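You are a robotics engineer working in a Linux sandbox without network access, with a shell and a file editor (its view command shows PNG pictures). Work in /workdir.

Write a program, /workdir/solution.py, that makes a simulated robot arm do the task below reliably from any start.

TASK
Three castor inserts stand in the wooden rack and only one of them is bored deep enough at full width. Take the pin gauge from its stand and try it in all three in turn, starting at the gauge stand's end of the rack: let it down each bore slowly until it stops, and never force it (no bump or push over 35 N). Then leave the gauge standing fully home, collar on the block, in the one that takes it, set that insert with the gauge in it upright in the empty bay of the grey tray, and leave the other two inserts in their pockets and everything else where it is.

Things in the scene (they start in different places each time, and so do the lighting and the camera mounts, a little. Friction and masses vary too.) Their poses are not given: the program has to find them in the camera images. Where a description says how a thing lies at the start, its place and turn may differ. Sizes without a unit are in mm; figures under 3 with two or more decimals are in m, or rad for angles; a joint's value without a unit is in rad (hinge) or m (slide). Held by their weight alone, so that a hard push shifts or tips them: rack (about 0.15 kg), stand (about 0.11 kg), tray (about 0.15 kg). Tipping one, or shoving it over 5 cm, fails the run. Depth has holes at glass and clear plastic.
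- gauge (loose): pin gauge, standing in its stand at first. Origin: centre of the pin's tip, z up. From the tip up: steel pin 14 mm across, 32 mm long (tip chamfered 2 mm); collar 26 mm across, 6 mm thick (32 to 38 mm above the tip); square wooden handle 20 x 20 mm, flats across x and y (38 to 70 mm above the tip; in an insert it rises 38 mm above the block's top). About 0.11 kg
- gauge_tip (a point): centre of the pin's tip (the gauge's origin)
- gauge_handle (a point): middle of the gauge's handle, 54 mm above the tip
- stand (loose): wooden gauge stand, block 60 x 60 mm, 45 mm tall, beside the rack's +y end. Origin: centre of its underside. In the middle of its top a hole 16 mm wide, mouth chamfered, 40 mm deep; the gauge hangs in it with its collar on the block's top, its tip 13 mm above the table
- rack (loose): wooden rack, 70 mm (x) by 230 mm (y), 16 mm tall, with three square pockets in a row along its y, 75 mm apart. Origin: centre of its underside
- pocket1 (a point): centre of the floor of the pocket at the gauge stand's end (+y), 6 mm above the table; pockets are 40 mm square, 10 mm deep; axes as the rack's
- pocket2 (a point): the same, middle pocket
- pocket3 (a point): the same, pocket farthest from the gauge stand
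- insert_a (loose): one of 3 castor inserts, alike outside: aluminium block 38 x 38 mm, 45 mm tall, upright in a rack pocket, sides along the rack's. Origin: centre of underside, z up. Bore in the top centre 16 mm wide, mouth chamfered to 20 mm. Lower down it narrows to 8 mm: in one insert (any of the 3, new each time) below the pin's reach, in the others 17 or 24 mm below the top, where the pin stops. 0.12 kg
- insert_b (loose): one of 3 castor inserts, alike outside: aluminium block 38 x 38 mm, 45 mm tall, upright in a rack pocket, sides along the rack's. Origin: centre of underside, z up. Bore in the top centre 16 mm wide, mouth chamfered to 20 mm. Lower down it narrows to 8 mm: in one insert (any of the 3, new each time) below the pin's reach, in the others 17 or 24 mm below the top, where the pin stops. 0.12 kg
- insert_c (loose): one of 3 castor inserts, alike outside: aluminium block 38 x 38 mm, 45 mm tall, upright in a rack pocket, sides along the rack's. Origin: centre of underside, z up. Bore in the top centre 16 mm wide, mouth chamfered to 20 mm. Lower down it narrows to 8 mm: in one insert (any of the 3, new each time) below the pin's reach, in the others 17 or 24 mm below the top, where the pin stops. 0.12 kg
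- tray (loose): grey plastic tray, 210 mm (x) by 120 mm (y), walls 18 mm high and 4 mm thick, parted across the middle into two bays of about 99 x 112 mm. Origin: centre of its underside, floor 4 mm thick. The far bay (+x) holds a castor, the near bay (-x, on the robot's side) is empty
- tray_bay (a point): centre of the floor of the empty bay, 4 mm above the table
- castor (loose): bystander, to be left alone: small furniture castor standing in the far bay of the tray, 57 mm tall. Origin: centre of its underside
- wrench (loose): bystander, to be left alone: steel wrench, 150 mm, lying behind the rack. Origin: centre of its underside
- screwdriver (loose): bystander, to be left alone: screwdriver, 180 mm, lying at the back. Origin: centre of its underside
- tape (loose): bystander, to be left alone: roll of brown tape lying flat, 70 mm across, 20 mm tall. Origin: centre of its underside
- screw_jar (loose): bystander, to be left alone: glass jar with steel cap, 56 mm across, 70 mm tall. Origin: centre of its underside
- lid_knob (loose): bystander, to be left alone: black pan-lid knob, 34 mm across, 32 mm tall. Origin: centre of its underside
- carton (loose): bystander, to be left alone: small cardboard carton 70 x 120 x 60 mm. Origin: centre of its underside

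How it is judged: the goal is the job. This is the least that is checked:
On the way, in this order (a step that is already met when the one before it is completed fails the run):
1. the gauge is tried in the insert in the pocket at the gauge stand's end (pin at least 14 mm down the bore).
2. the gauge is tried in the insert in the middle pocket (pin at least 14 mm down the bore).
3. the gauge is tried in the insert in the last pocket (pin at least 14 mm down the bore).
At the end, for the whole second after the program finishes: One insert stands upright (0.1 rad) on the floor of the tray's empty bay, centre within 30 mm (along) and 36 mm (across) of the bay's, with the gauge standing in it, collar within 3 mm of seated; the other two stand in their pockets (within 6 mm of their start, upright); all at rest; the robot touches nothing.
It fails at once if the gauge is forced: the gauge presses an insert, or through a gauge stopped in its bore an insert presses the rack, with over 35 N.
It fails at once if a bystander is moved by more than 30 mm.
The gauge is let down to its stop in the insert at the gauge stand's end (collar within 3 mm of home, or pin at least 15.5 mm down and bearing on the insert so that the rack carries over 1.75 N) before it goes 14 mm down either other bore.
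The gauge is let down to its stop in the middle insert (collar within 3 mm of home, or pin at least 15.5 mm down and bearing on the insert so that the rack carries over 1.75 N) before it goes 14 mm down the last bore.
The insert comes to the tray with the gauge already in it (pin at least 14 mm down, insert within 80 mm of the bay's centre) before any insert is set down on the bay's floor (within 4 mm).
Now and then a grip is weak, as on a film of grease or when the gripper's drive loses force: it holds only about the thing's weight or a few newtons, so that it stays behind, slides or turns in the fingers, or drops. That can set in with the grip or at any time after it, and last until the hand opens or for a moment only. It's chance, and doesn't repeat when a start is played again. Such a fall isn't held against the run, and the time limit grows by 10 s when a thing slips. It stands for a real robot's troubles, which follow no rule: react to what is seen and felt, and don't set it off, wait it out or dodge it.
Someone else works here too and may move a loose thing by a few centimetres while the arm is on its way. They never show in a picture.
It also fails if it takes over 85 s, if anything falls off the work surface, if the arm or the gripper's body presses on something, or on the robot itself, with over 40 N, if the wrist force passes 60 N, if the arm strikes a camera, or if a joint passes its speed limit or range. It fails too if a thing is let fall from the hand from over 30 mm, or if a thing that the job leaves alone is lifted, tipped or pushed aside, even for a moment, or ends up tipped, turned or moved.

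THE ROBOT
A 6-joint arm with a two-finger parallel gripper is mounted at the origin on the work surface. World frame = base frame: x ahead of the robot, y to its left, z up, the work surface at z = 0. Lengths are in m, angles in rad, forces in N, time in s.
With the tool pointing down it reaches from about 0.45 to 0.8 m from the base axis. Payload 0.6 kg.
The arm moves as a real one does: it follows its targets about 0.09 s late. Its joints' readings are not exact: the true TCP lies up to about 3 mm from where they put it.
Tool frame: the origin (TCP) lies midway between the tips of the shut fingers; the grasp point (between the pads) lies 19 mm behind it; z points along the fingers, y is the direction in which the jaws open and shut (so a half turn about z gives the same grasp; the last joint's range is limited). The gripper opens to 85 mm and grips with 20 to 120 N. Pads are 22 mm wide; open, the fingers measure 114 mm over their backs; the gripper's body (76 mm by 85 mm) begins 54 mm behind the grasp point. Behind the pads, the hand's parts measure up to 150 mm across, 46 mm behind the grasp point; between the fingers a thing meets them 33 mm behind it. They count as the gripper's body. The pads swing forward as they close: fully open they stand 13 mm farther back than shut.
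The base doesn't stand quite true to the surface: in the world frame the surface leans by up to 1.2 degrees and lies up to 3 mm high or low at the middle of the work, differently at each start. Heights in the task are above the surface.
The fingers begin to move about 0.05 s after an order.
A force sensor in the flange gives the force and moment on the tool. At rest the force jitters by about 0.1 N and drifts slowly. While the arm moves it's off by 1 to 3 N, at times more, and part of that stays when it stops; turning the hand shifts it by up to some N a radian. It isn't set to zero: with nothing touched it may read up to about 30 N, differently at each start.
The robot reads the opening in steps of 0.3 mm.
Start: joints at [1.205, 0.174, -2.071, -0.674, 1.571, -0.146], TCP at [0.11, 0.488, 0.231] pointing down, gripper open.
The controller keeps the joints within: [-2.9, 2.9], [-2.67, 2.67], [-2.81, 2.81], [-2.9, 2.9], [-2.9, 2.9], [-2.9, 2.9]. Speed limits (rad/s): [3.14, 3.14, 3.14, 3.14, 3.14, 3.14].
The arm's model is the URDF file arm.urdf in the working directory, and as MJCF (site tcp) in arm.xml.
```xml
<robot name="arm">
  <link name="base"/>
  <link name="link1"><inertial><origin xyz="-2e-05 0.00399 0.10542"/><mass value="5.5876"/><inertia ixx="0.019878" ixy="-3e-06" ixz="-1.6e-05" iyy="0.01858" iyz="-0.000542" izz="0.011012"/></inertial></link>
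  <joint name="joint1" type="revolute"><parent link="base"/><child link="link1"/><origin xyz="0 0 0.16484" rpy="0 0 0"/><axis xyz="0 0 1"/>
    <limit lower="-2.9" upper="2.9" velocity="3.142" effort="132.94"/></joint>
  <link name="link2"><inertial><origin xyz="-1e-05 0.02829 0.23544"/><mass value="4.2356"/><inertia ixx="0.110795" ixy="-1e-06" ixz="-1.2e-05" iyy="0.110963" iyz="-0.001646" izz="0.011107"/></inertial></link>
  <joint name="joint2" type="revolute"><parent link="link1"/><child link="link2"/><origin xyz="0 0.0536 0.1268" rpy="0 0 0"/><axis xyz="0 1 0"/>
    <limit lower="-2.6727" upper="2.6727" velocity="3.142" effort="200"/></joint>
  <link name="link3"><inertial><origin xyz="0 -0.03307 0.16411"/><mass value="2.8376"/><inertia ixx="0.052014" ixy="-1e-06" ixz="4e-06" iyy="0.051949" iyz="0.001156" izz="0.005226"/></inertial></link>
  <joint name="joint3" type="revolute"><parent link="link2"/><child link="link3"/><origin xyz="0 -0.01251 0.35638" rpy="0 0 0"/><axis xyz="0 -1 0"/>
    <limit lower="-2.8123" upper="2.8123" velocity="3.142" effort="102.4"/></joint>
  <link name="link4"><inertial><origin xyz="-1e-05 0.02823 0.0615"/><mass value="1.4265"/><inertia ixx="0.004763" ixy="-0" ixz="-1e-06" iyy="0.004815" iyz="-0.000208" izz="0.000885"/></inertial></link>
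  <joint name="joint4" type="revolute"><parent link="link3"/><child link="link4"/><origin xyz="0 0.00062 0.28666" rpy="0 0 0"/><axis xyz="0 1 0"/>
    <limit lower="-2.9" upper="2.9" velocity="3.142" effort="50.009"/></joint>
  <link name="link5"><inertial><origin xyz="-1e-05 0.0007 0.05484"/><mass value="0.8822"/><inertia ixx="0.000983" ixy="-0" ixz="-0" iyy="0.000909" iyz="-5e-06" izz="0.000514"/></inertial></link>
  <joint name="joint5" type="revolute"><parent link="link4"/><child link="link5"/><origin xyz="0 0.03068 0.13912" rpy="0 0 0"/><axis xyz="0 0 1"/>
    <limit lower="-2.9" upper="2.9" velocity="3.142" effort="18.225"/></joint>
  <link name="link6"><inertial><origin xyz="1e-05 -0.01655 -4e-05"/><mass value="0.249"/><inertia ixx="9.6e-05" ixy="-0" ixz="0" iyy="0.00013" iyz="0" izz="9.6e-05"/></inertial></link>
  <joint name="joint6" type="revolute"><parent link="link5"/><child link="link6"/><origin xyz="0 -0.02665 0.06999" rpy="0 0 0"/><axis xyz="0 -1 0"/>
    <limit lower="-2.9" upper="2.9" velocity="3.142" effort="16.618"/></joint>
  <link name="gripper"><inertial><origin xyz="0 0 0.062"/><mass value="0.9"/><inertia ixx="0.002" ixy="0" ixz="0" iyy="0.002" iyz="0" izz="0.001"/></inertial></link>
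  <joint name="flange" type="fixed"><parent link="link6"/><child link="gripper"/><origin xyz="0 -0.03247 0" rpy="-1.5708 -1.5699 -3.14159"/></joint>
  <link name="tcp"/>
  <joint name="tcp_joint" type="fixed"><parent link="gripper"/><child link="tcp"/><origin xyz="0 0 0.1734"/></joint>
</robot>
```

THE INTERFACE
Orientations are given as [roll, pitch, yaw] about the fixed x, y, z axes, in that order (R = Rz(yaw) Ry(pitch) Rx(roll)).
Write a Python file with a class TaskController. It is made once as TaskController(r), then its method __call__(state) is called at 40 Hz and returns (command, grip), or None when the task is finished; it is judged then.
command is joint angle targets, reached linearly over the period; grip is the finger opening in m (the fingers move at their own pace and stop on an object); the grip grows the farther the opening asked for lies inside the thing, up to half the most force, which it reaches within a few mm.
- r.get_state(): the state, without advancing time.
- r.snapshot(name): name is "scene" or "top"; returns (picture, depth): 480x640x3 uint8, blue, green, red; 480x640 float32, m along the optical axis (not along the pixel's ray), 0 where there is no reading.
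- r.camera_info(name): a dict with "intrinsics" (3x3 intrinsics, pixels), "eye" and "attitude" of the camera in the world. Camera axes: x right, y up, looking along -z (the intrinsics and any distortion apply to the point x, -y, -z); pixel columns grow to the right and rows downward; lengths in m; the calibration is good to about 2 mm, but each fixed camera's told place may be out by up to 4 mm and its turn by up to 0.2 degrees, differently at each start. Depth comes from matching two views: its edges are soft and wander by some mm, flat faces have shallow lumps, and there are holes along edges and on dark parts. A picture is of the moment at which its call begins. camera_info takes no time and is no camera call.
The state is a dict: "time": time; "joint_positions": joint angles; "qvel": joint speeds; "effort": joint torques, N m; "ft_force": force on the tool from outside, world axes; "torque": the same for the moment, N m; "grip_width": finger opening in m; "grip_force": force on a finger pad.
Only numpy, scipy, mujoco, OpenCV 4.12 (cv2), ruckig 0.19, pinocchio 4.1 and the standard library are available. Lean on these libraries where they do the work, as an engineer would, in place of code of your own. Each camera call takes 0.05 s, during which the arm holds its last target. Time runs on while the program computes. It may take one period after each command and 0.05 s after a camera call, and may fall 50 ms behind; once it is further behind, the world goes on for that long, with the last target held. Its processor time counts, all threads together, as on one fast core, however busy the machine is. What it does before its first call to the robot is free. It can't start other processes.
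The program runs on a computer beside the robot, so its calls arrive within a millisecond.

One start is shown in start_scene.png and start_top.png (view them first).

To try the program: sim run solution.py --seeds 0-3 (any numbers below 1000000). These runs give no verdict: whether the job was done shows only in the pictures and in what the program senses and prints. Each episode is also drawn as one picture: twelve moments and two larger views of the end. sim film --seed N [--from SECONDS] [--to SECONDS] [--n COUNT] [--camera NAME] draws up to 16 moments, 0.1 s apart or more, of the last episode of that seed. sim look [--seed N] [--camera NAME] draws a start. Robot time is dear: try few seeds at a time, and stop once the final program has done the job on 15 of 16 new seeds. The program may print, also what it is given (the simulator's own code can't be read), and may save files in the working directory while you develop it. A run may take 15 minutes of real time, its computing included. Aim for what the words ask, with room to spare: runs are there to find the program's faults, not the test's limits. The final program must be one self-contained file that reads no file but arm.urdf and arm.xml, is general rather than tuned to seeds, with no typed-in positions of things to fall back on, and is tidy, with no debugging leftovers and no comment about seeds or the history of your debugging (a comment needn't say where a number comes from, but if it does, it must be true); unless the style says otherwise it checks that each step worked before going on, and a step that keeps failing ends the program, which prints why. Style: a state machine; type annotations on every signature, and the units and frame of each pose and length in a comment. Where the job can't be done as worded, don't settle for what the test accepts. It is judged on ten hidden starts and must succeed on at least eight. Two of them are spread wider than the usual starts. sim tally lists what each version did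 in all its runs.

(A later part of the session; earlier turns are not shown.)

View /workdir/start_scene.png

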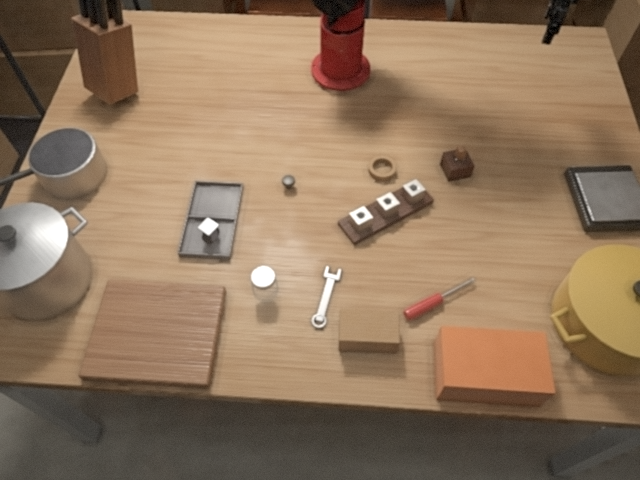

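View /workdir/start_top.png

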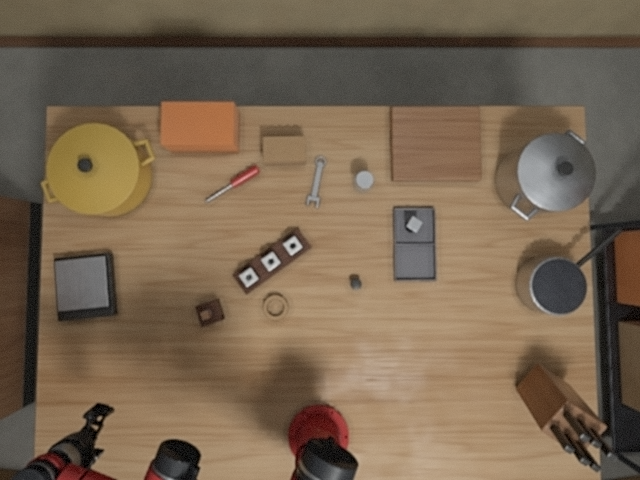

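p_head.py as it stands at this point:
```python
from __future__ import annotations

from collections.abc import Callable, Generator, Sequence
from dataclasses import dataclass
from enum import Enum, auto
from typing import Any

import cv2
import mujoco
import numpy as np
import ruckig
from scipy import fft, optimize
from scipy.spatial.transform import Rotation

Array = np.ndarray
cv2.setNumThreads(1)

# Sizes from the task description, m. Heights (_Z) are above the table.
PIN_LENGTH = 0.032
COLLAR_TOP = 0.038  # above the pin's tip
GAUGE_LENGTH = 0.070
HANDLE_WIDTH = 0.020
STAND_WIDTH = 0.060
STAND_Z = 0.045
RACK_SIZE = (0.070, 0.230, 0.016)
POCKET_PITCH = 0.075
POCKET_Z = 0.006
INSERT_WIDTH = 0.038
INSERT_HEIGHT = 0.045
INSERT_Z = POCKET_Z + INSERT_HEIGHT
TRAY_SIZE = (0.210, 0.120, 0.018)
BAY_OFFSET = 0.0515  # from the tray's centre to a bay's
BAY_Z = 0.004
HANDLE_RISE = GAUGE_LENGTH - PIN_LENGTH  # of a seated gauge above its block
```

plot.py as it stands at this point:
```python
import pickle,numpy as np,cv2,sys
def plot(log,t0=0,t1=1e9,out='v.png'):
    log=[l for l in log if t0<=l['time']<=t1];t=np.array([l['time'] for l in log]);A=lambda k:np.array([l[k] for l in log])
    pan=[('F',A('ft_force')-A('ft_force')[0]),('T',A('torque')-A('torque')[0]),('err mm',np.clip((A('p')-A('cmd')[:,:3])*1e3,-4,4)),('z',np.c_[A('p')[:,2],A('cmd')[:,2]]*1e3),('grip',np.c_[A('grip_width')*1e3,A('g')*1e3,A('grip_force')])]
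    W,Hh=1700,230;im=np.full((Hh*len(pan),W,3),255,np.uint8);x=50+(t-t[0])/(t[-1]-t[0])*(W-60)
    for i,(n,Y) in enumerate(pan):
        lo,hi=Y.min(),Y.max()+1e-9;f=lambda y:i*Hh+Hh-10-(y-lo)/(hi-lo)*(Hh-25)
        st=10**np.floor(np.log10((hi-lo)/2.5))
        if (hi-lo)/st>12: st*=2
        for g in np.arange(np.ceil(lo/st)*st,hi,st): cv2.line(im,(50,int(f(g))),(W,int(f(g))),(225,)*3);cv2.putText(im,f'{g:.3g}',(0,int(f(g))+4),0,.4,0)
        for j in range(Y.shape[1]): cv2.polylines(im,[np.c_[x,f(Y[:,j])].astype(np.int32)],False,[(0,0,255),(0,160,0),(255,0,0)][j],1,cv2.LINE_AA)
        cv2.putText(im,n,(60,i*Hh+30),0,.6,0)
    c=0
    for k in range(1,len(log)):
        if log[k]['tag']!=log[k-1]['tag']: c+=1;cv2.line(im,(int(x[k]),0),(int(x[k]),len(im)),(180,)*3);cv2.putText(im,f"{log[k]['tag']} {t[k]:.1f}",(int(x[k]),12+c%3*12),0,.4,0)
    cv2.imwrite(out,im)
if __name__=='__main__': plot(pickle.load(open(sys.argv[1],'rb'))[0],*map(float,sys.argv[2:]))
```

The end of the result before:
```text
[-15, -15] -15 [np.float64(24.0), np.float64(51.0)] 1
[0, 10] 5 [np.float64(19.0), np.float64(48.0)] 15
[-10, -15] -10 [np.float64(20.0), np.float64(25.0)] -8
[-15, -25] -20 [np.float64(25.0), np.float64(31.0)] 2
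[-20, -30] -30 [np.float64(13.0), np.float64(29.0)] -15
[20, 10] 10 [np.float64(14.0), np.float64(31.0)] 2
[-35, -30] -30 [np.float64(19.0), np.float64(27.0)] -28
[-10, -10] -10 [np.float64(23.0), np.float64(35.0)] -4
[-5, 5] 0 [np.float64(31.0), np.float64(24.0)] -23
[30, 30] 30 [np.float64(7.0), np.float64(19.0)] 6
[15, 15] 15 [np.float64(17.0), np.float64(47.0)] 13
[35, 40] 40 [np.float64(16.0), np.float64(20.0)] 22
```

```bash
cd /workdir; cat > p_ctl.py <<'E'


class Slipped(Exception):
    """The fingers have lost what they held."""


class Hand:
    """Moves the hand and fingers, one command per period, and reads what they feel."""

    LEVER = 0.205  # from the force sensor to where things are touched, m

    def __init__(self, arm: Arm) -> None:
        self.arm = arm
        self.states: list[dict[str, Any]] = []  # the last few, newest last
        self.joints = np.zeros(6)  # last target, rad
        self.pose = np.zeros(5)  # last target, a hand pose
        self.velocity = np.zeros(5)  # of that target, m/s and rad/s
        self.opening = 0.085  # last order to the fingers, m
        self.held_width = 0.0  # of the thing in the fingers, m; 0 when there is none
        self.zero = np.zeros(3)  # load reading with nothing touched, N

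    @property
    def state(self) -> dict[str, Any]:
        return self.states[-1]

    def observe(self, state: dict[str, Any]) -> None:
        self.states = [*self.states[-7:], state]

    def position(self) -> Array:
        """TCP according to the joints' readings, table frame, m."""
        return self.arm.forward(self.state["joint_positions"])[0]

    def take_over(self) -> None:
        """Start commanding from where the arm stands."""
        self.joints = np.array(self.state["joint_positions"])
        position, axes = self.arm.forward(self.joints)
        self.pose = np.array([*position, np.arctan2(axes[1, 0], axes[0, 0]), 0.0])

    def load(self, count: int = 2) -> Array:
        """Force on the downward hand (N, table frame) over the last count periods.

        The sideways part comes from the moment, which motion disturbs less than the force.
        """
        force, moment = (np.mean([state[key] for state in self.states[-count:]], 0) for key in ("ft_force", "torque"))
        return np.array([-moment[1] / self.LEVER, moment[0] / self.LEVER, force[2]]) - self.zero

    def tare(self) -> None:
        self.zero = self.zero + self.load(6)

    def command(self, pose: Array) -> Steps:
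        """One period with this hand pose as the target."""
        self.joints = self.arm.inverse(pose[:3], hand_axes(*pose[3:]), self.joints)
        self.velocity, self.pose = (pose - self.pose) / PERIOD, pose
        yield self.joints, self.opening
        if self.state["grip_width"] < self.held_width - 0.003:
            self.held_width = 0.0
            yield from self.brake()
            raise Slipped

    def brake(self) -> Steps:
        velocity = self.velocity
        for share in np.linspace(1, 0, 2 + int(np.linalg.norm(velocity[:3]) / (2.0 * PERIOD)))[1:]:
            yield from self.command(self.pose + velocity * share * PERIOD)

    def wait(self, seconds: float) -> Steps:
        for _ in range(round(seconds / PERIOD)):
            yield from self.command(self.pose)

    def move(self, pose: Sequence[float], speed: float = 0.35, guard: float = np.inf) -> Steps:
        """Go straight to a hand pose at up to speed (m/s); False if pushed up by guard (N) first."""
        planner, given, step = ruckig.Ruckig(5, PERIOD), ruckig.InputParameter(5), ruckig.OutputParameter(5)
        given.current_position, given.target_position = list(self.pose), list(pose)
        given.max_velocity = [speed] * 3 + [1.6, 0.9]
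        given.max_acceleration = [0.9] * 3 + [6.0, 2.5]
        given.max_jerk = [6.0] * 3 + [40.0, 15.0]
        given.synchronization = ruckig.Synchronization.Phase
        working = True
        while working:
            working = planner.update(given, step) == ruckig.Result.Working
            step.pass_to_input(given)
            yield from self.command(np.array(step.new_position))
            if self.load()[2] > guard:
                yield from self.command(np.array([*self.pose[:2], self.position()[2], *self.pose[3:]]))
                return False
        return True

    def move_z(self, z: float, speed: float = 0.2, guard: float = np.inf) -> Steps:
        """Go straight up or down until the TCP is z (m) above the table; as move."""
        return (yield from self.move([*self.pose[:2], z, *self.pose[3:]], speed, guard))

    def set_fingers(self, opening: float) -> Steps:
        """Open or shut the empty fingers, or let go, to an opening (m)."""
        self.held_width, self.opening = 0.0, opening
        for _ in range(40):
            yield from self.wait(PERIOD)
            if abs(self.state["grip_width"] - opening) < 0.002:
                return

    def grip(self, width: float) -> Steps:
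        """Close gently on a thing of this width (m); True if it is there and firmly held."""
        while self.opening > width - 0.006:
            self.opening -= 0.04 * PERIOD
            yield from self.wait(PERIOD)
        yield from self.wait(0.15)
        firm = abs(self.state["grip_width"] - width) < 0.003 and self.is_firm()
        self.held_width = self.state["grip_width"] if firm else 0.0
        return firm

    def is_firm(self) -> bool:
        return self.state["grip_force"] > 20.0

    def touch_down(self, lowest: float, force: float = 2.5) -> Steps:
        """Sink slowly until pushed up by force (N): the TCP's height there (m), None at lowest (m)."""
        self.tare()
        while self.pose[2] > lowest:
            yield from self.command(self.pose - [0, 0, 0.014 * PERIOD, 0, 0])
            if self.load()[2] > force:
                yield from self.wait(0.125)
                if self.load()[2] > force:
                    return self.position()[2]
        return None

    def feel_offset(self, width: float) -> Steps:
        """Close until a pad touches a thing of this width (m): its offset from the TCP (xy, m)."""
        jaws = turn(self.pose[3])[:2, 1]
        while self.state["grip_force"] < 0.01:
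            if self.opening < width - 0.005:
                return None
            self.tare()
            self.opening -= 0.026 * PERIOD
            yield from self.wait(PERIOD)
        gap = max(self.state["grip_width"] - width, 0.0)
        yield from self.wait(0.1)
        return -np.sign(self.load(5)[:2] @ jaws) * gap / 2 * jaws

    def lower_pin(self, mouth_z: float) -> Steps:
        """Let the pin down a bore until it bears on something: how deep that is (m), or None.

        mouth_z is the TCP's height (m) with the tip level with the mouth. The hand yields to
        sideways force, and circles under a light load while the pin stands on the mouth.
        """
        self.tare()
        centre, z = self.pose[:2].copy(), self.pose[2]  # table frame, m
        radius = seeking = free = 0.0  # m, s, s
        touching = False
        bearing: list[float] = []  # depths while the pin bears, m
        while True:
            load, depth = self.load(), mouth_z - self.position()[2]
            if depth > PIN_LENGTH + 0.007:
                return None
            side, push = np.linalg.norm(load[:2]), load[2]
            free = free + PERIOD if push < 1.2 else 0.0
            touching = push > 2.2 or (touching and free < 0.1)
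            at_mouth = abs(depth) < MOUTH_DEPTH
            if at_mouth and (touching or radius > 0):
                seeking += PERIOD
                radius = np.clip(radius + (0.002 if side < 3.0 else -0.005) * PERIOD, 0.0005, 0.004)
            elif radius > 0:
                centre, radius = self.position()[:2], 0.0
            bearing = [*bearing[-9:], depth] if push > 3.5 and not at_mouth else []
            if (len(bearing) == 10 and np.ptp(bearing) < 0.0003) or seeking > 4.5:
                return depth
            if side > 0.4:
                centre = centre + load[:2] / side * min(0.0014 * (side - 0.4), 0.006) * PERIOD
            wanted = 3.0 if at_mouth else 5.5  # N
            z -= (0.0009 * (wanted - push) if touching else 0.014) * PERIOD
            spot = centre + radius * turn(9.0 * seeking)[:2, 0]
            yield from self.command(np.array([*spot, z, *self.pose[3:]]))

    def draw_out(self, guided: float, z: float) -> Steps:
        """Lift to a TCP height z (m), slowly and yielding sideways for the first guided metres."""
        top = self.pose[2] + guided
        speed = 0.0  # m/s
        while self.pose[2] < top:
            speed = min(speed + 0.25 * PERIOD, 0.05)
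            side = self.load()[:2]
            give = 0.001 * (side - np.clip(side, -0.6, 0.6))
            yield from self.command(self.pose + np.array([*give, speed, 0, 0]) * PERIOD)
        yield from self.move_z(max(z, self.pose[2]), 0.12)


# --------------------------------------------------------------------------- the bench

class Bench:
    """Where the stand, rack and tray are, kept up to date from the cameras."""

    SHAPES = {"stand": STAND, "rack": RACK, "tray": TRAY}

    def __init__(self, robot: Any, arm: Arm) -> None:
        self.robot, self.arm = robot, arm
        self.origin = np.zeros(3)  # of the table frame as the cameras have it, base frame, m
        self.seen: dict[str, Array] = {}  # places according to the scene camera
        self.bias: dict[str, Array] = {}  # from each of those to the place the arm must go to
        self.contrast: dict[str, float] = {}  # edge scores at first sight
        self.handle_yaw = 0.0  # of the gauge in the stand, table frame, rad

    def place(self, name: str) -> Array:
        return self.seen[name] + self.bias[name]

    def pocket(self, index: int) -> Array:
        """Place of a pocket; 0 is at the stand's end of the rack."""
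        return offset(self.place("rack"), 0.0, (1 - index) * POCKET_PITCH)

    def bay(self) -> Array:
        """Place of the tray's empty bay."""
        return offset(self.place("tray"), -BAY_OFFSET, 0.0)

    def correct(self, shift: Array) -> None:
        """Take in that things were felt shift (xy, m) away from where they were seen."""
        for bias in self.bias.values():
            bias[:2] += shift

    def look(self, camera: str, count: int = 1) -> View:
        """The mean of count pictures."""
        pictures, depths = (np.array(part, np.float32) for part in zip(*(self.robot.snapshot(camera) for _ in range(count))))
        info = self.robot.camera_info(camera)
        axes = Rotation.from_euler("xyz", info["attitude"]).as_matrix() * [1.0, -1.0, -1.0]
        depth = depths.sum(0) / np.maximum(np.count_nonzero(depths, 0), 1)
        return View(pictures.mean(0), depth, np.array(info["intrinsics"]),
                    (info["eye"] - self.origin) @ self.arm.axes, self.arm.axes.T @ axes)

    def level(self, views: Sequence[View]) -> None:
        """Set up the table frame from views taken in the base frame, and move them into it."""
        plane = np.mean([fit_surface(view.cloud()) for view in views], 0)
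        # Depth gives the lean well but the height poorly, so that is drawn towards the nominal zero.
        plane[2] -= 0.7 * plane @ [0.58, 0.0, 1.0]
        self.arm.axes = Rotation.align_vectors([-plane[0], -plane[1], 1.0], [0.0, 0.0, 1.0])[0].as_matrix()
        self.origin = np.array([0.0, 0.0, plane[2]])
        self.arm.origin = self.origin.copy()
        for view in views:
            view.eye, view.axes = (view.eye - self.origin) @ self.arm.axes, self.arm.axes.T @ view.axes

    def survey(self, top: View, scene: View) -> bool:
        """Find everything in both views; False if they disagree."""
        misfits = np.zeros(len(HANDLE_YAWS))
        for name, rough in find_roughly(top).items():
            places = []
            for view in (top, scene):
                place, self.contrast[name] = view.fit(self.SHAPES[name], rough, 0.024, 0.2)
                if name == "stand":
                    place, misfit = fit_stand(view, place)
                    misfits += misfit
                elif name == "rack":
                    place = refine(view, RACK, place)
                places.append(place)
            self.seen[name], self.bias[name] = places[1], (places[0] - places[1]) / 2 * [1, 1, 0]
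        self.handle_yaw = HANDLE_YAWS[misfits.argmin()]
        if to_own(self.seen["rack"], self.seen["stand"])[1] < 0:
            self.seen["rack"][2] += np.pi
        if self.bay()[0] > self.place("tray")[0]:
            self.seen["tray"][2] += np.pi
        return all(np.linalg.norm(bias - self.bias["rack"]) < 0.008 for bias in self.bias.values())

    def update(self, name: str, gauge_in_stand: bool = False) -> float:
        """Find a thing again with the scene camera; how far it has moved, m."""
        view, shape, before = self.look("scene"), self.SHAPES[name], self.seen[name]
        place, contrast = view.fit(shape, before, 0.057, 0.4)
        if contrast < 0.7 * self.contrast[name]:
            return 0.0
        if name == "rack":
            place = refine(view, shape, place)
        elif name == "stand":
            place = fit_stand(view, place)[0] if gauge_in_stand else refine(view, shape, place)
        change = place - before
        distance = np.linalg.norm(change[:2]) + abs(change[2]) * max(shape.boxes[0].size) / 3
        if distance > 0.0015:
            self.seen[name] = place
            if name == "stand":
                self.handle_yaw += change[2]
        return distance


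# --------------------------------------------------------------------------- the job

class State(Enum):
    SURVEY = auto()
    TAKE_GAUGE = auto()
    TRY_BORE = auto()
    CHECK_STOP = auto()
    CHOOSE = auto()
    TAKE_INSERT = auto()
    CARRY = auto()
    INSPECT = auto()
    DONE = auto()


class TaskController:
    """The state machine. Each state is a generator of commands that returns the next state."""

    def __init__(self, r: Any) -> None:
        arm = Arm()
        self.hand = Hand(arm)
        self.bench = Bench(r, arm)
        self.stops: dict[int, float] = {}  # how deep the pin went in each pocket's insert, m
        self.target = 0  # pocket whose bore is next
        self.seat: int | None = None  # pocket in which the gauge last stood; None for the stand
        self.tip_reach = 0.0  # from the TCP down to the held pin's tip, m
        self.setbacks: Counter[str] = Counter()
        self.steps = self.run()

    def __call__(self, state: dict[str, Any]) -> Command | None:
        self.hand.observe(state)
        return next(self.steps, None)

    def run(self) -> Steps:
        state = State.SURVEY
        try:
            while state is not State.DONE:
                self.say(state.name)
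                state = yield from getattr(self, state.name.lower())()
            self.say("done")
        except Failure as failure:
            self.say(f"giving up in {state.name}: {failure}")

    def say(self, text: str) -> None:
        print(f"{self.hand.state['time']:5.1f} s  {text}")

    def setback(self, reason: str, allowed: int = 3) -> None:
        """Note something that went wrong, and give up if it keeps doing so."""
        self.say(reason)
        self.setbacks[reason] += 1
        if self.setbacks[reason] > allowed:
            raise Failure(f"{reason}, {self.setbacks[reason]} times")
E
echo
```

```bash
cd /workdir; python - <<'E'
s=open('p_ctl.py').read()
s=s.replace('''            at_mouth = abs(depth) < MOUTH_DEPTH
            if at_mouth and (touching or radius > 0):''','''            at_mouth = depth < MOUTH_DEPTH
            if at_mouth and (touching or (radius > 0 and free < 0.35)):''')
s=s.replace('''            z -= (0.0009 * (wanted - push) if touching else 0.014) * PERIOD
''','''            speed = 0.026 if depth < -0.007 else 0.014  # m/s
            z -= (0.0009 * (wanted - push) if touching else speed) * PERIOD
''')
a=s.index('class State(Enum)')
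open('p_ctl.py','w').write(s[:a])
h=open('p_head.py').read()
h=h.replace('from collections.abc','from collections import Counter\nfrom collections.abc')
h+='''STOP_DEPTHS = (0.017, 0.024, PIN_LENGTH)  # to which the pin can enter an insert
TALLEST_Z = 0.070  # of the things that stand round the rack and the tray

# How the job is done, m.
MOUTH_DEPTH = 0.006  # a pin that is deeper than this has passed the chamfers
HOME_DEPTH = 0.029  # a pin that is deeper than this is in the deep bore
PIN_CLEARANCE = 0.020  # under the carried pin, above the blocks
GAUGE_GRASP = 0.029  # TCP below the handle's top: the fingertips stay just above the collar
INSERT_GRASP = 0.050  # TCP below the handle's top: the handle stays just clear of the hand
HANDLE_OPENING = 0.044
INSERT_OPENING = 0.056
'''
open('p_head.py','w').write(h)
E
cat > p_job.py <<'E'
class State(Enum):
    SURVEY = auto()
    TAKE_GAUGE = auto()
    CHOOSE = auto()
    TRY_BORE = auto()
    FIND_GAUGE = auto()
    TAKE_INSERT = auto()
    CARRY = auto()
    FIND_INSERT = auto()
    DONE = auto()


IN_STAND = -1  # a seat of the gauge; the others are the pockets 0, 1 and 2


class TaskController:
    """The state machine. Each state is a generator of commands that returns the next state."""

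    def __init__(self, r: Any) -> None:
        arm = Arm()
        self.hand = Hand(arm)
        self.bench = Bench(r, arm)
        self.stops: dict[int, float] = {}  # how deep the pin went at each pocket, m
        self.seat = IN_STAND  # where the gauge stands, or last stood
        self.target = 0  # the seat it goes to next
        self.calibrated = False  # whether the cameras' places have been checked by touch
        self.tip_reach = 0.0  # from the TCP down to the tip of the held pin, m
        self.misses = 0  # tries in a row that did not enter the bore
        self.stray: Array | None = None  # place of the insert once it has left its pocket
        self.floor_z = POCKET_Z  # on which that insert stands, m above the table
        self.park = np.zeros(5)  # hand pose that leaves the cameras a clear view
        self.setbacks: Counter[str] = Counter()
        self.steps = self.run()

    def __call__(self, state: dict[str, Any]) -> Command | None:
        self.hand.observe(state)
        return next(self.steps, None)

    def run(self) -> Steps:
        state = State.SURVEY
        try:
            while state is not State.DONE:
                self.say(state.name)
                state = yield from getattr(self, state.name.lower())()
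            self.say("done")
        except Failure as failure:
            self.say(f"giving up in {state.name}: {failure}")

    def say(self, text: str) -> None:
        print(f"{self.hand.state['time']:5.1f} s  {text}")

    def setback(self, reason: str, allowed: int = 3) -> None:
        """Note something that went wrong, and give up if it keeps doing so."""
        self.say(reason)
        self.setbacks[reason] += 1
        if self.setbacks[reason] > allowed:
            raise Failure(f"{reason}, {self.setbacks[reason]} times")

    # ---- shared moves

    def seat_place(self, seat: int) -> Array:
        return self.bench.place("stand") if seat == IN_STAND else self.bench.pocket(seat)

    def is_over(self, place: Array) -> bool:
        return bool(np.linalg.norm(self.hand.pose[:2] - place[:2]) < 0.008)

    def approach(self, name: str, goal: Callable[[], Sequence[float]], speed: float = 0.35) -> Steps:
        """Go to a hand pose that depends on a thing's place, following the thing if it is moved."""
        while True:
            yield from self.hand.move(goal(), speed)
            yield from self.hand.wait(0.15)
            moved = self.bench.update(name, gauge_in_stand=self.seat == IN_STAND and not self.hand.held_width)
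            yield from self.hand.wait(0.1)
            if moved < 0.0015:
                return
            self.setback(f"the {name} has moved", allowed=8)

    def clear_handle(self, top_z: float) -> Steps:
        """Let go of whatever is held, and rise clear of a handle whose top is at top_z (m)."""
        if self.hand.pose[2] < top_z + 0.004:
            yield from self.hand.set_fingers(self.hand.state["grip_width"] + 0.018)
            yield from self.hand.move_z(top_z + 0.008)

    def feel_centre(self, yaw: float) -> Steps:
        """Centre the hand on the handle by touch, across both pairs of flats, ending at yaw (rad)."""
        hand = self.hand
        start = hand.pose[:2].copy()
        for last in (False, True):
            yield from hand.wait(0.3)
            shift = yield from hand.feel_offset(HANDLE_WIDTH + 0.0006)
            if shift is None:
                return False
            yield from hand.move(hand.pose + [*shift, 0, 0, 0])
            if not last:
                yield from hand.grip(HANDLE_WIDTH)  # squares the handle up with the jaws
                yield from hand.set_fingers(HANDLE_OPENING)
                yield from hand.move([*hand.pose[:3], yaw, 0.0])
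        self.bench.correct(hand.pose[:2] - start)
        self.say(f"felt the handle {np.round(1000 * (hand.pose[:2] - start), 1)} mm from where it was seen")
        return True

    # ---- states

    def survey(self) -> Steps:
        """Find the table's surface and the things on it."""
        hand, bench = self.hand, self.bench
        views = [bench.look("top", 2), bench.look("scene", 2)]
        bench.level(views)
        hand.take_over()
        self.park = hand.pose.copy()
        while not bench.survey(*views):
            self.setback("the two cameras do not agree")
            yield from hand.wait(0.2)
            views = [bench.look("top", 2), bench.look("scene", 2)]
        return State.TAKE_GAUGE

    def take_gauge(self) -> Steps:
        """Touch the top of the standing gauge to learn its height, then grip the handle."""
        hand, bench = self.hand, self.bench
        in_stand = self.seat == IN_STAND
        home_z = (STAND_Z if in_stand else INSERT_Z) + HANDLE_RISE
        highest = home_z + (0.005 if in_stand else PIN_LENGTH - STOP_DEPTHS[0])
        yield from self.clear_handle(highest)
        hand.opening = 0.0
        held_yaw = hand.pose[3]

        def grasp_yaw() -> float:
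            return wrap(bench.handle_yaw, np.pi / 2) if in_stand else held_yaw

        yield from self.approach("stand" if in_stand else "rack", lambda: [
            *self.seat_place(self.seat)[:2], highest + 0.008, grasp_yaw() + in_stand * np.pi / 2, 0.0])
        top = yield from hand.touch_down(home_z - 0.011)
        if top is None:
            self.setback("the handle is not where it should be")
            return State.FIND_GAUGE
        if not self.calibrated:
            hand.shift_surface(top - home_z)
            top, self.calibrated = home_z, True
        if not in_stand:
            self.stops[self.seat] = INSERT_Z + GAUGE_LENGTH - top
            self.say(f"the gauge stands {1000 * self.stops[self.seat]:.1f} mm deep at pocket {self.seat + 1}")
            if self.is_finished_gauging():
                return State.TAKE_INSERT
        yield from hand.move_z(top + 0.003)
        yield from hand.set_fingers(HANDLE_OPENING)
        gripped = ((yield from hand.move_z(top - GAUGE_GRASP, 0.06, guard=5.0))
                   and (not in_stand or (yield from self.feel_centre(grasp_yaw())))
                   and (yield from hand.grip(HANDLE_WIDTH)))
        if in_stand:
            bench.handle_yaw = hand.pose[3]
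        if not gripped:
            self.setback("no firm grip on the gauge")
            return State.TAKE_GAUGE
        self.tip_reach = GAUGE_LENGTH - GAUGE_GRASP
        hand.tare()
        return State.CHOOSE

    def is_finished_gauging(self) -> bool:
        """Whether all three bores have been tried and the gauge is home in the deep one."""
        return len(self.stops) == 3 and self.stops.get(self.seat, 0.0) > HOME_DEPTH

    def choose(self) -> Steps:
        """Decide where the held gauge goes next."""
        yield from ()
        if self.is_finished_gauging():
            return State.TAKE_INSERT
        if len(self.stops) == 3 and max(self.stops.values()) < HOME_DEPTH:
            self.setback("no bore took the gauge", allowed=1)
            self.stops.clear()
            return State.TAKE_GAUGE
        untried = [pocket for pocket in range(3) if pocket not in self.stops]
        self.target = untried[0] if untried else max(self.stops, key=self.stops.get)
        return State.TRY_BORE

    def try_bore(self) -> Steps:
        """Carry the gauge to the target and let it down until it stops."""
        hand, bench = self.hand, self.bench
        name, block_z = ("stand", STAND_Z) if self.target == IN_STAND else ("rack", INSERT_Z)
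        mouth_z = block_z + self.tip_reach
        carry_z = INSERT_Z + self.tip_reach + PIN_CLEARANCE
        try:
            if hand.pose[2] < carry_z - 0.002:
                yield from hand.draw_out(carry_z - PIN_CLEARANCE - hand.pose[2], carry_z)
            if not self.is_over(self.seat_place(self.target)) and "stand" in (name, self.seat == IN_STAND and "stand"):
                yield from hand.move_z(carry_z + TALLEST_Z - INSERT_Z - 0.008)
            yield from self.approach(name, lambda: [
                *self.seat_place(self.target)[:2], hand.pose[2], wrap(bench.place("rack")[2], np.pi), 0.0], 0.25)
            depth = yield from hand.lower_pin(mouth_z)
            moved = bench.update(name)
        except Slipped:
            self.setback("the gauge slipped out of the fingers")
            for seat in (self.target, self.seat):
                if self.is_over(self.seat_place(seat)):
                    self.seat = seat
                    return State.TAKE_GAUGE
            return State.FIND_GAUGE
        if depth is None or depth < MOUTH_DEPTH or moved > 0.006:
            self.setback("the pin did not enter the bore", allowed=4)
            self.misses += moved < 0.006
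            if self.misses >= 2:
                self.target = IN_STAND  # to be gripped afresh there
            return State.TRY_BORE
        self.seat, self.misses = self.target, 0
        if self.seat == IN_STAND:
            bench.handle_yaw = hand.pose[3]
            return State.TAKE_GAUGE
        self.say(f"the pin stops {1000 * depth:.1f} mm deep at pocket {self.seat + 1}")
        if not hand.is_firm() or min(abs(depth - stop) for stop in STOP_DEPTHS) > 0.0028:
            self.setback("the gauge may have slid in the fingers", allowed=4)
            return State.TAKE_GAUGE
        self.stops[self.seat] = depth
        bench.bias["rack"][:2] += hand.pose[:2] - self.seat_place(self.seat)[:2]
        return State.CHOOSE

    def find_gauge(self) -> Steps:
        yield from ()
        raise Failure("the gauge is lost")

    def take_insert(self) -> Steps:
        """Check by touch that the gauge is home, then grip the insert under it."""
        hand = self.hand
        home_z = self.floor_z + INSERT_HEIGHT + HANDLE_RISE
        yield from self.clear_handle(home_z + 0.002)
        hand.opening = 0.0

        def goal() -> list[float]:
            place = self.bench.pocket(self.seat) if self.stray is None else self.stray
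            return [*place[:2], home_z + 0.010, wrap(place[2], np.pi), 0.0]

        yield from self.approach("rack", goal)
        top = yield from hand.touch_down(home_z - 0.008)
        if top is None or top > home_z + 0.004:
            self.setback("the gauge is not home in the insert")
            return State.TAKE_GAUGE if self.stray is None else State.FIND_INSERT
        self.say(f"the gauge is home; its top is {1000 * (top - home_z):+.1f} mm from where it was expected")
        yield from hand.move_z(top + 0.003)
        yield from hand.set_fingers(INSERT_OPENING)
        if (yield from hand.move_z(top - INSERT_GRASP + 0.016, 0.12)) \
                and (yield from hand.move_z(top - INSERT_GRASP, 0.03, guard=4.0)) \
                and (yield from hand.grip(INSERT_WIDTH)):
            hand.tare()
            return State.CARRY
        self.setback("no firm grip on the insert")
        return State.TAKE_INSERT if self.stray is None else State.FIND_INSERT

    def carry(self) -> Steps:
        """Carry the insert to the tray's empty bay and set it down."""
        hand, bench = self.hand, self.bench
        start = hand.pose.copy()
        reach = start[2] - self.floor_z  # from the TCP down to the insert's underside, m
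        try:
            yield from hand.draw_out(0.012, TALLEST_Z + 0.010 + reach)
            yield from self.approach("tray", lambda: [
                *bench.bay()[:2], hand.pose[2], wrap(bench.bay()[2], np.pi), 0.0], 0.2)
            hand.tare()
            floor = None
            if (yield from hand.move_z(TRAY_SIZE[2] + 0.010 + reach, 0.07, guard=6.0)):
                yield from hand.wait(0.15)
                floor = yield from hand.touch_down(BAY_Z + reach - 0.012, force=3.5)
        except Slipped:
            self.setback("the insert slipped out of the fingers")
            return State.TAKE_INSERT if self.is_over(start) else State.FIND_INSERT
        if floor is None or floor - reach > BAY_Z + 0.010:
            self.setback("the insert did not come down on the bay's floor")
            return State.CARRY
        yield from hand.move_z(floor + 0.0003)
        yield from self.clear_handle(floor + INSERT_GRASP + 0.02)
        return State.FIND_INSERT

    def find_insert(self) -> Steps:
        yield from self.hand.move(self.hand.pose + [0, 0, .05, 0, 0])
        return State.DONE
E
python - <<'E'
s=open('/workdir/p_ctl.py').read()
s=s.replace('''    def load(self''','''    def shift_surface(self, rise: float) -> None:
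        """Take in that the table was felt rise (m) higher than thought."""
        self.arm.origin = self.arm.origin + rise * self.arm.axes[:, 2]
        self.pose = self.pose - [0, 0, rise, 0, 0]

    def load(self''')
open('/workdir/p_ctl.py','w').write(s)
E
cat > dev_tail.py <<'E'

import pickle, hashlib, os, sys
Base = TaskController
class TaskController(Base):
    def __init__(s, r):
        super().__init__(r); s.log=[]; s.tag=''; s.n=0
        s.id=hashlib.md5(str(r.camera_info('top')).encode()).hexdigest()[:6]; print('id',s.id)
        s.pics=[]
        look=s.bench.look
        def lk(c,n=1):
            v=look(c,n); s.pics.append((s.hand.state['time'],c,v.picture.astype(np.uint8),v.depth.astype(np.float16),v.intrinsics,v.eye,v.axes,s.hand.pose.copy(),s.hand.held_width,{k:x.copy() for k,x in s.bench.seen.items()},{k:x.copy() for k,x in s.bench.bias.items()})); return v
        s.bench.look=lk
        if 'hook' in globals(): hook(s)
    def say(s,t):
        if t.isupper(): s.tag=t[:10]
        if not t.isupper() or 'FIND' in t or 'STAND' in t: super().say(t)
    def __call__(s,st):
        try: c=super().__call__(st)
        except Exception:
            import traceback; traceback.print_exc(file=sys.stdout); c=None
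        if c is None:
            pickle.dump((s.log,s.pics[:34]),open(f'data/run_{s.id}.pkl','wb'))
            try:
                v=Bench.look(s.bench,'scene',2); f=s.pics[2][9]
                print('moved', {k:((refine(v,Bench.SHAPES[k],v.fit(Bench.SHAPES[k],f[k],.05,.3)[0])-f[k])*[1e3,1e3,57]).round(1).tolist() for k in f})
            except Exception as e: print(e)
            return None
        if 'inject' in globals(): c=inject(s,st,c)
        s.log.append(dict(st,tag=s.tag,p=s.hand.position(),cmd=s.hand.pose.copy(),g=c[1],load=s.hand.load(1)))
        return c
E
cat > build.sh <<'E'
cat p_head.py p_vis.py p_arm.py p_ctl.py p_job.py > solution.py
cat solution.py dev_tail.py $1 > dev.py
E
sh build.sh; sed -i "s/('F',A('ft_force')-A('ft_force')\[0\]),('T',A('torque')-A('torque')\[0\])/('load',np.clip(A('load'),-8,12)),('xy',(A('p')-np.median(A('p'),0))[:,:2]*1e3)/" plot.py; time sim run dev.py --seeds 1-3
```

```text
seed 1: ran (46.53 s, 2.56 s of it while the program computed)
  peaks (forces smoothed over 0.04 s; joint_speed as a share of its limit): {'wrist_N': 6.5, 'joint_speed': 0.51}
  printed:
    id 07f65d
     10.8 s  felt the handle [1.8 0.3] mm from where it was seen
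     19.3 s  the pin stops 23.4 mm deep at pocket 1
     24.1 s  the pin stops 16.3 mm deep at pocket 2
     26.7 s  the rack has moved
     31.0 s  the pin stops 31.0 mm deep at pocket 3
     33.4 s  the gauge is home; its top is +0.7 mm from where it was expected
     39.4 s  the tray has moved
     44.3 s  FIND_INSERT
     45.0 s  done
    moved {'stand': [2.2, 1.3, 0.2], 'rack': [-1.8, 2.4, 0.1], 'tray': [0.2, -3.3, -0.2]}
seed 2: ran (54.23 s, 2.71 s of it while the program computed)
  peaks (forces smoothed over 0.04 s; joint_speed as a share of its limit): {'wrist_N': 6.17, 'joint_speed': 0.51}
  printed:
    id ca55df
     10.8 s  felt the handle [5.  1.3] mm from where it was seen
     20.7 s  the pin did not enter the bore
     27.8 s  the pin did not enter the bore
     31.0 s  the stand has moved
     37.9 s  the pin did not enter the bore
     45.1 s  the pin did not enter the bore
     52.4 s  the pin did not enter the bore
     52.4 s  giving up in TRY_BORE: the pin did not enter the bore, 5 times
    moved {'stand': [9.3, 1.7, 0.8], 'rack': [-0.0, 0.0, 0.0], 'tray': [-0.9, 0.5, -0.1]}
seed 3: ran (54.8 s, 3.12 s of it while the program computed)
  peaks (forces smoothed over 0.04 s; joint_speed as a share of its limit): {'wrist_N': 6.89, 'joint_speed': 0.51}
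  printed:
    id 76fa3b
     11.3 s  felt the handle [ 3.4 -2.9] mm from where it was seen
     21.8 s  the pin stops 32.2 mm deep at pocket 1
     27.1 s  the pin stops 17.5 mm deep at pocket 2
     32.5 s  the pin stops 24.7 mm deep at pocket 3
     39.0 s  the pin stops 32.2 mm deep at pocket 1
     41.5 s  the gauge is home; its top is -0.5 mm from where it was expected
     52.4 s  FIND_INSERT
     53.1 s  done
    moved {'stand': [5.8, -5.8, 0.6], 'rack': [0.9, -0.0, -0.9], 'tray': [-0.4, -2.1, -0.8]}
seed 1 drawn, picture: /workdir/pics/film_16_1.png
seed 2 drawn, picture: /workdir/pics/film_16_2.png
seed 3 drawn, picture: /workdir/pics/film_16_3.png
3 run

real	2m56.775s
user	0m0.038s
sys	0m0.028s
```

```bash
cd /workdir; sed -i 's/return -np.sign(self.load(5)/return np.sign(self.load(5)/' p_ctl.py; python - <<'E'
import pickle,numpy as np
np.set_printoptions(suppress=True,precision=2,linewidth=200)
for id in('ca55df','76fa3b'):
  log,_=pickle.load(open(f'data/run_{id}.pkl','rb'))
  for i,l in enumerate(log):
    if 5<l['time']<11.5 and l['grip_force']>.01 and max(x['grip_force'] for x in log[i-12:i])<.01 and l['grip_width']>.02:
      for m in log[i-2:i+8]: print(f"{m['time']:.2f} w{m['grip_width']*1e3:.1f} gf{m['grip_force']:.2f}",m['load'],round(m['cmd'][3],2))
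      print()
E
python plot.py data/run_76fa3b.pkl 11 54
```

View /workdir/v.png

View /workdir/pics/film_16_3.png

```text
6.77 w32.4 gf0.00 [ 0.04  0.02 -0.26] 1.83
6.79 w31.7 gf0.00 [-0.03 -0.02 -0.06] 1.83
6.82 w31.0 gf0.08 [-0.   -0.09  0.25] 1.83
6.84 w30.3 gf0.01 [ 0.04 -0.08  0.16] 1.83
6.87 w30.0 gf0.02 [0.02 0.   0.29] 1.83
6.89 w29.7 gf0.12 [-0.11 -0.05  0.48] 1.83
6.92 w29.7 gf0.11 [-0.27 -0.02  0.35] 1.83
6.94 w29.7 gf0.08 [-0.23  0.03  0.18] 1.83
6.97 w29.7 gf0.08 [-0.17  0.02  0.12] 1.83
6.99 w29.7 gf0.06 [-0.17 -0.    0.39] 1.83

10.62 w21.5 gf0.00 [-0.01  0.02  0.03] 0.26
10.64 w20.8 gf0.00 [ 0.01 -0.03  0.02] 0.26
10.67 w20.1 gf0.08 [-0.06  0.24 -0.18] 0.26
10.69 w19.8 gf18.19 [ 0.01 -0.14 -0.34] 0.26
10.72 w19.4 gf36.03 [ 0.06 -0.03 -0.22] 0.26
10.74 w19.4 gf36.66 [-0.17  0.08 -0.16] 0.26
10.77 w19.4 gf36.66 [ 0.05  0.11 -0.12] 0.26
10.79 w19.4 gf36.67 [ 0.06  0.06 -0.17] 0.26
10.82 w19.4 gf36.66 [ 0.09 -0.03 -0.27] 0.26
10.84 w19.4 gf36.66 [ 0.11  0.11 -0.29] 0.26

7.28 w30.3 gf0.00 [ 0.05 -0.07  0.09] 1.05
7.31 w29.7 gf0.00 [ 0.04 -0.03 -0.21] 1.05
7.33 w29.3 gf0.16 [-0.13  0.12  0.29] 1.05
7.36 w28.6 gf0.09 [-0.19  0.07 -0.15] 1.05
7.38 w28.0 gf0.07 [-0.13  0.1   0.19] 1.05
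7.41 w27.6 gf0.12 [-0.23  0.06  0.07] 1.05
7.43 w27.6 gf0.12 [-0.18  0.2   0.07] 1.05
7.46 w27.6 gf0.11 [-0.19  0.22  0.01] 1.05
7.48 w27.6 gf0.10 [-0.1   0.28 -0.02] 1.05
7.51 w27.6 gf0.09 [-0.14  0.18 -0.17] 1.05

10.98 w23.2 gf0.00 [0.01 0.02 0.03] -0.52
11.01 w22.8 gf0.00 [-0.02 -0.03 -0.07] -0.52
11.03 w22.2 gf0.15 [0.15 0.22 0.04] -0.52
11.06 w21.5 gf0.17 [0.14 0.21 0.15] -0.52
11.08 w20.8 gf0.23 [ 0.1   0.6  -0.36] -0.52
11.11 w20.5 gf0.18 [ 0.09  0.45 -0.14] -0.52
11.13 w20.5 gf0.23 [ 0.23  0.45 -0.08] -0.52
11.16 w20.5 gf0.19 [ 0.1   0.46 -0.06] -0.52
11.18 w20.5 gf0.20 [ 0.08  0.44 -0.07] -0.52
11.21 w20.5 gf0.22 [ 0.11  0.47 -0.13] -0.52
```

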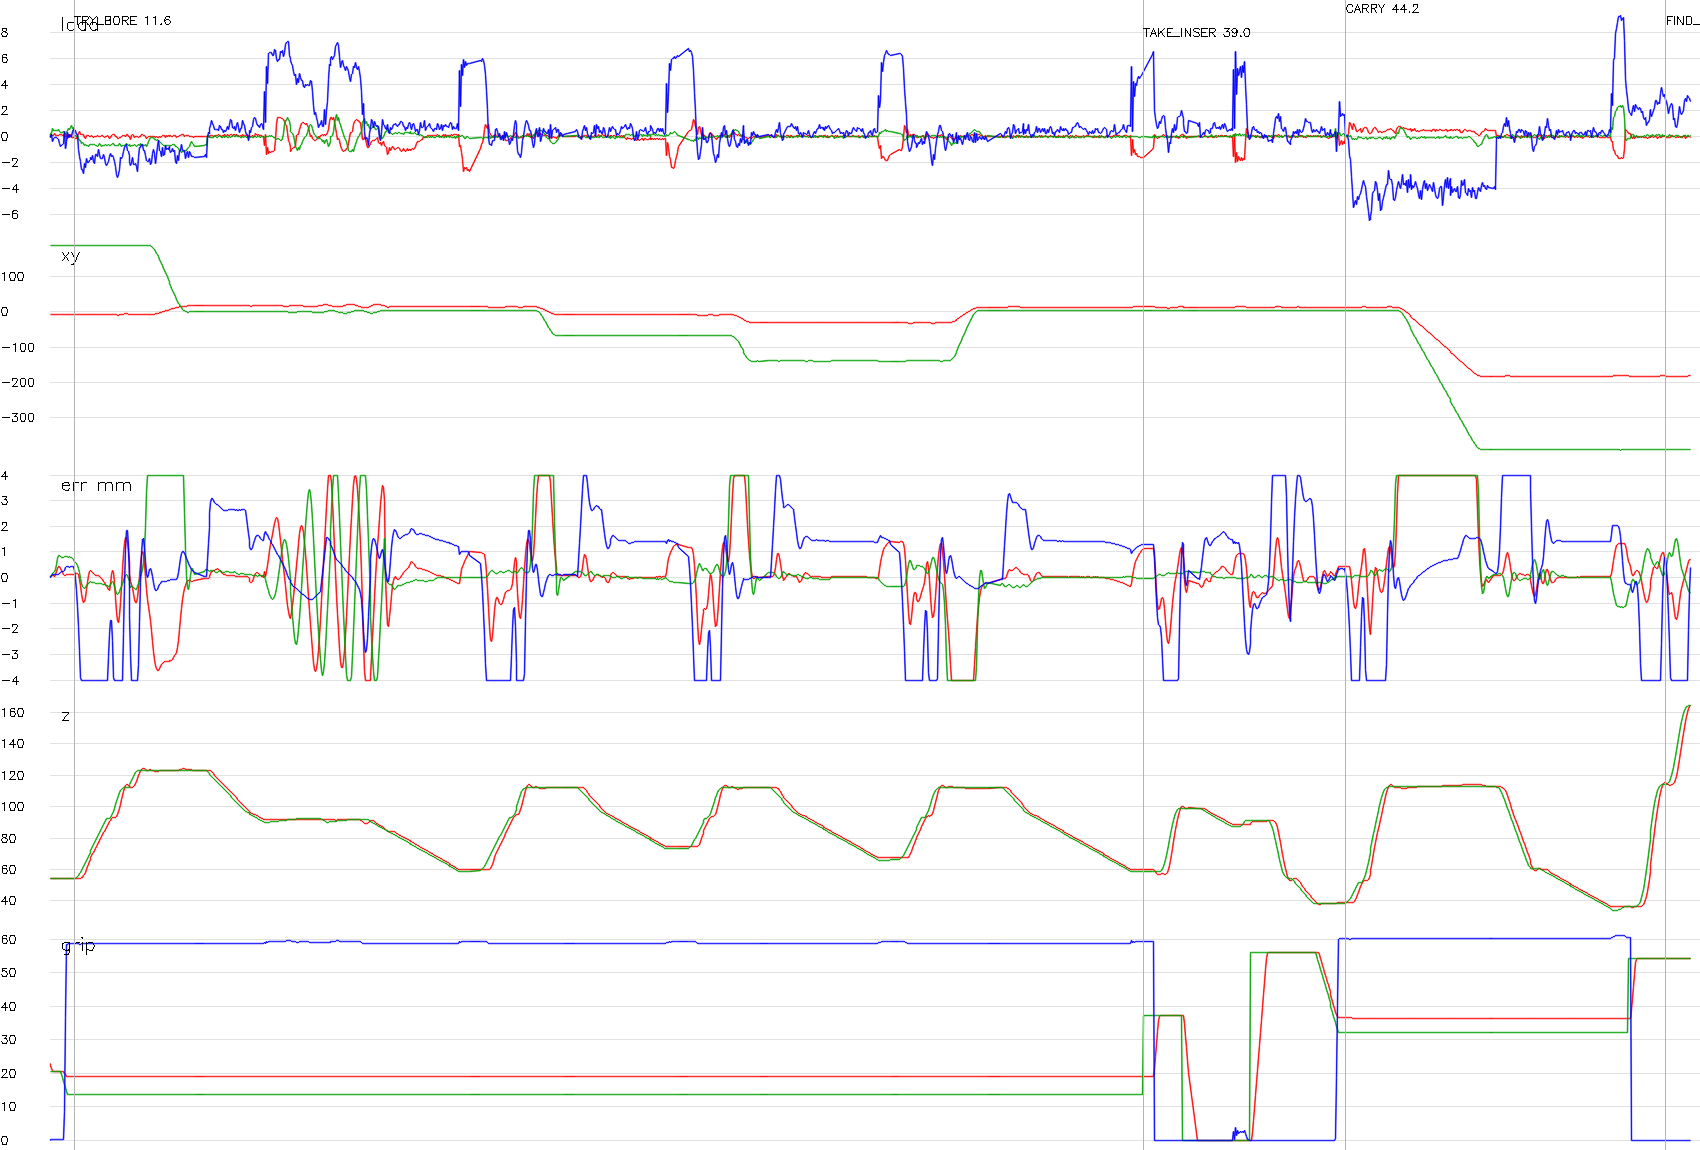

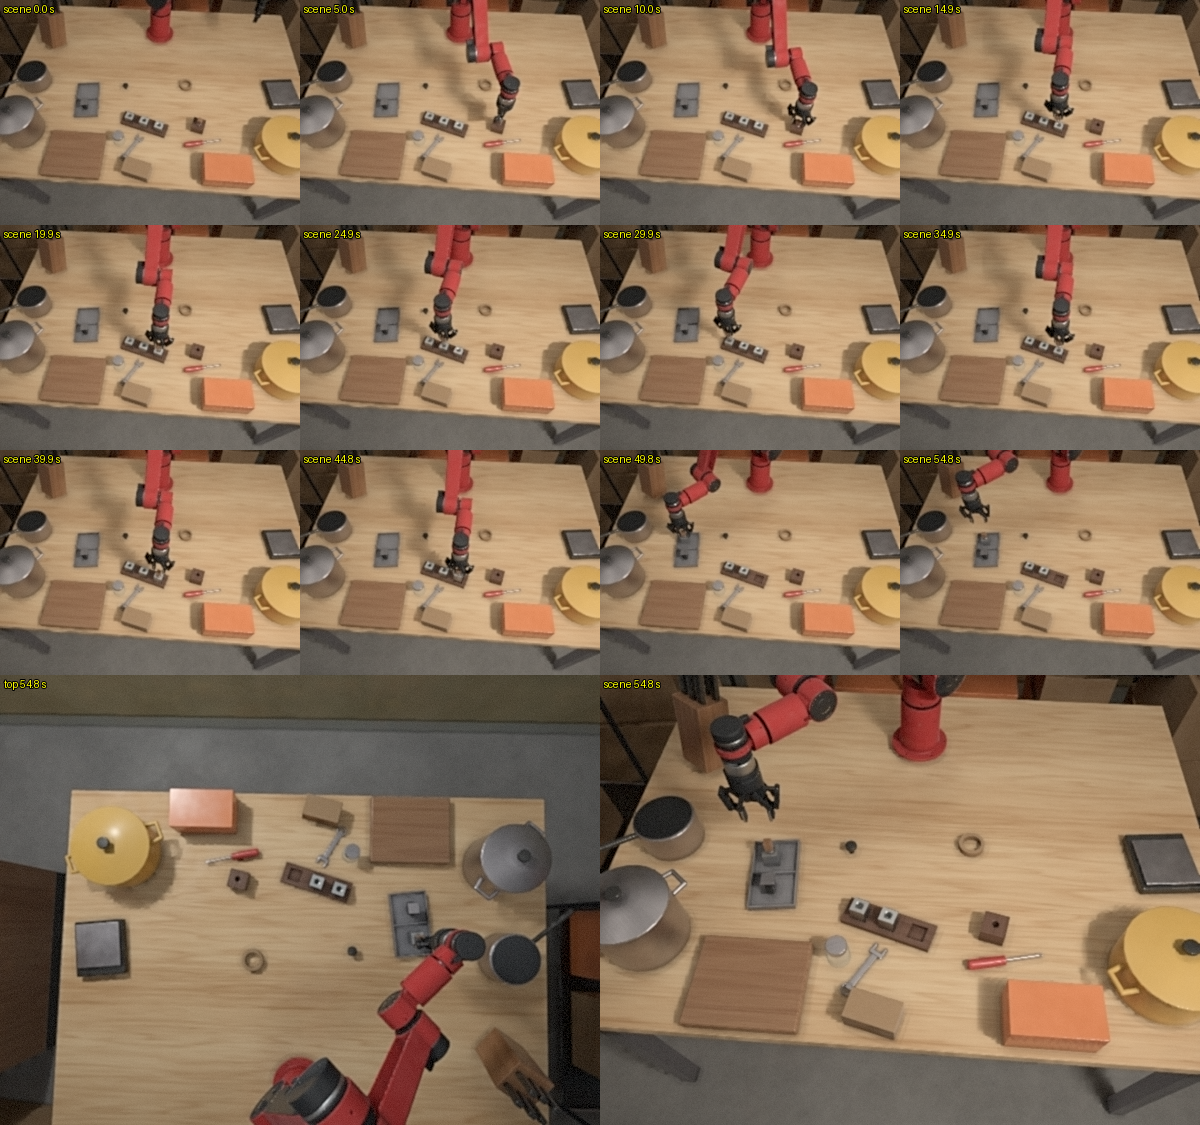

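```bash
cd /workdir; python - <<'E'
s=open('p_ctl.py').read()
s=s.replace('''        yield from self.wait(0.1)
        return np.sign(self.load(5)[:2] @ jaws) * gap / 2 * jaws
''','''        while self.opening > width + max(gap - 0.004, 0.0) and abs(self.load(3)[:2] @ jaws) < 0.2:
            self.opening -= 0.015 * PERIOD  # until it is plain which pad it is
            yield from self.wait(PERIOD)
        yield from self.wait(0.1)
        return np.sign(self.load(7)[:2] @ jaws) * gap / 2 * jaws
''')
s=s.replace('''            if side > 0.4:
                centre = centre + load[:2] / side * min(0.0014 * (side - 0.4), 0.006) * PERIOD
''','''            excess = side - 0.3 - (0.0 if at_mouth else 0.4 * max(push, 0.0))  # over friction on a stop, N
            if excess > 0:
                centre = centre + load[:2] / side * min(0.0018 * excess, 0.006) * PERIOD
''')
s=s.replace('''        if distance > 0.0015:
            self.seen[name] = place
            if name == "stand":
                self.handle_yaw += change[2]
        return distance''','''        if distance < (0.006 if name == "tray" else 0.0012):
            return 0.0
        self.seen[name] = place
        if name == "stand":
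            self.handle_yaw += change[2]
        return distance''').replace("how far it has moved, m.","how far it has moved (m), 0 if not noticeably.")
open('p_ctl.py','w').write(s)
s=open('p_job.py').read()
s=s.replace("if moved < 0.0015:","if not moved:")
open('p_job.py','w').write(s)
E
sh build.sh; time sim run dev.py --seeds 2,4,5,6 | grep -v drawn
```

```text
seed 2: ran (53.08 s, 3.25 s of it while the program computed)
  peaks (forces smoothed over 0.04 s; joint_speed as a share of its limit): {'wrist_N': 6.99, 'joint_speed': 0.51}
  printed:
    id ca55df
     10.8 s  felt the handle [-5.4 -1.4] mm from where it was seen
     18.7 s  the pin stops 31.7 mm deep at pocket 1
     21.5 s  the rack has moved
     24.7 s  the pin stops 16.6 mm deep at pocket 2
     30.1 s  the pin stops 23.5 mm deep at pocket 3
     32.8 s  the rack has moved
     37.1 s  the pin stops 31.6 mm deep at pocket 1
     39.6 s  the gauge is home; its top is +0.2 mm from where it was expected
     50.7 s  FIND_INSERT
     51.4 s  done
    moved {'stand': [-1.4, -0.5, -0.3], 'rack': [-2.9, -0.2, 0.6], 'tray': [-0.7, 0.1, -0.3]}
seed 4: ran (50.33 s, 2.85 s of it while the program computed)
  peaks (forces smoothed over 0.04 s; joint_speed as a share of its limit): {'wrist_N': 11.31, 'joint_speed': 0.51}
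  printed:
    id 911965
     10.1 s  felt the handle [1.9 0.8] mm from where it was seen
     16.7 s  the pin stops 16.1 mm deep at pocket 1
     19.0 s  the rack has moved
     23.1 s  the pin stops 30.9 mm deep at pocket 2
     25.8 s  the rack has moved
     29.3 s  the pin stops 23.2 mm deep at pocket 3
     35.3 s  the pin stops 30.9 mm deep at pocket 2
     37.8 s  the gauge is home; its top is +0.1 mm from where it was expected
     48.0 s  FIND_INSERT
     48.6 s  done
    moved {'stand': [-2.4, 0.4, -0.1], 'rack': [-3.8, -0.2, -0.3], 'tray': [0.2, -0.1, 0.4]}
seed 5: ran (44.91 s, 2.58 s of it while the program computed)
  peaks (forces smoothed over 0.04 s; joint_speed as a share of its limit): {'wrist_N': 8.3, 'joint_speed': 0.59}
  printed:
    id f61ef7
     10.2 s  felt the handle [-1.8  2. ] mm from where it was seen
     17.1 s  the pin stops 17.3 mm deep at pocket 1
     19.6 s  the rack has moved
     23.3 s  the pin stops 24.5 mm deep at pocket 2
     29.6 s  the pin stops 32.4 mm deep at pocket 3
     32.2 s  the gauge is home; its top is -0.7 mm from where it was expected
     42.6 s  FIND_INSERT
     43.3 s  done
    moved {'stand': [-0.6, -0.1, -0.6], 'rack': [-1.8, -0.9, 0.6], 'tray': [-0.7, -2.1, -0.3]}
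seed 6: ran (43.52 s, 2.27 s of it while the program computed)
  peaks (forces smoothed over 0.04 s; joint_speed as a share of its limit): {'wrist_N': 7.29, 'joint_speed': 0.51}
  printed:
    id c58efd
     10.2 s  felt the handle [-1.1  1.7] mm from where it was seen
     17.6 s  the pin stops 24.7 mm deep at pocket 1
     22.7 s  the pin stops 18.0 mm deep at pocket 2
     28.7 s  the pin stops 33.0 mm deep at pocket 3
     31.2 s  the gauge is home; its top is -1.1 mm from where it was expected
     41.2 s  FIND_INSERT
     41.8 s  done
    moved {'stand': [-0.5, -0.0, -0.2], 'rack': [-0.3, -0.7, 0.3], 'tray': [0.1, -2.0, 0.1]}
4 run

real	2m21.253s
user	0m0.051s
sys	0m0.008s
```

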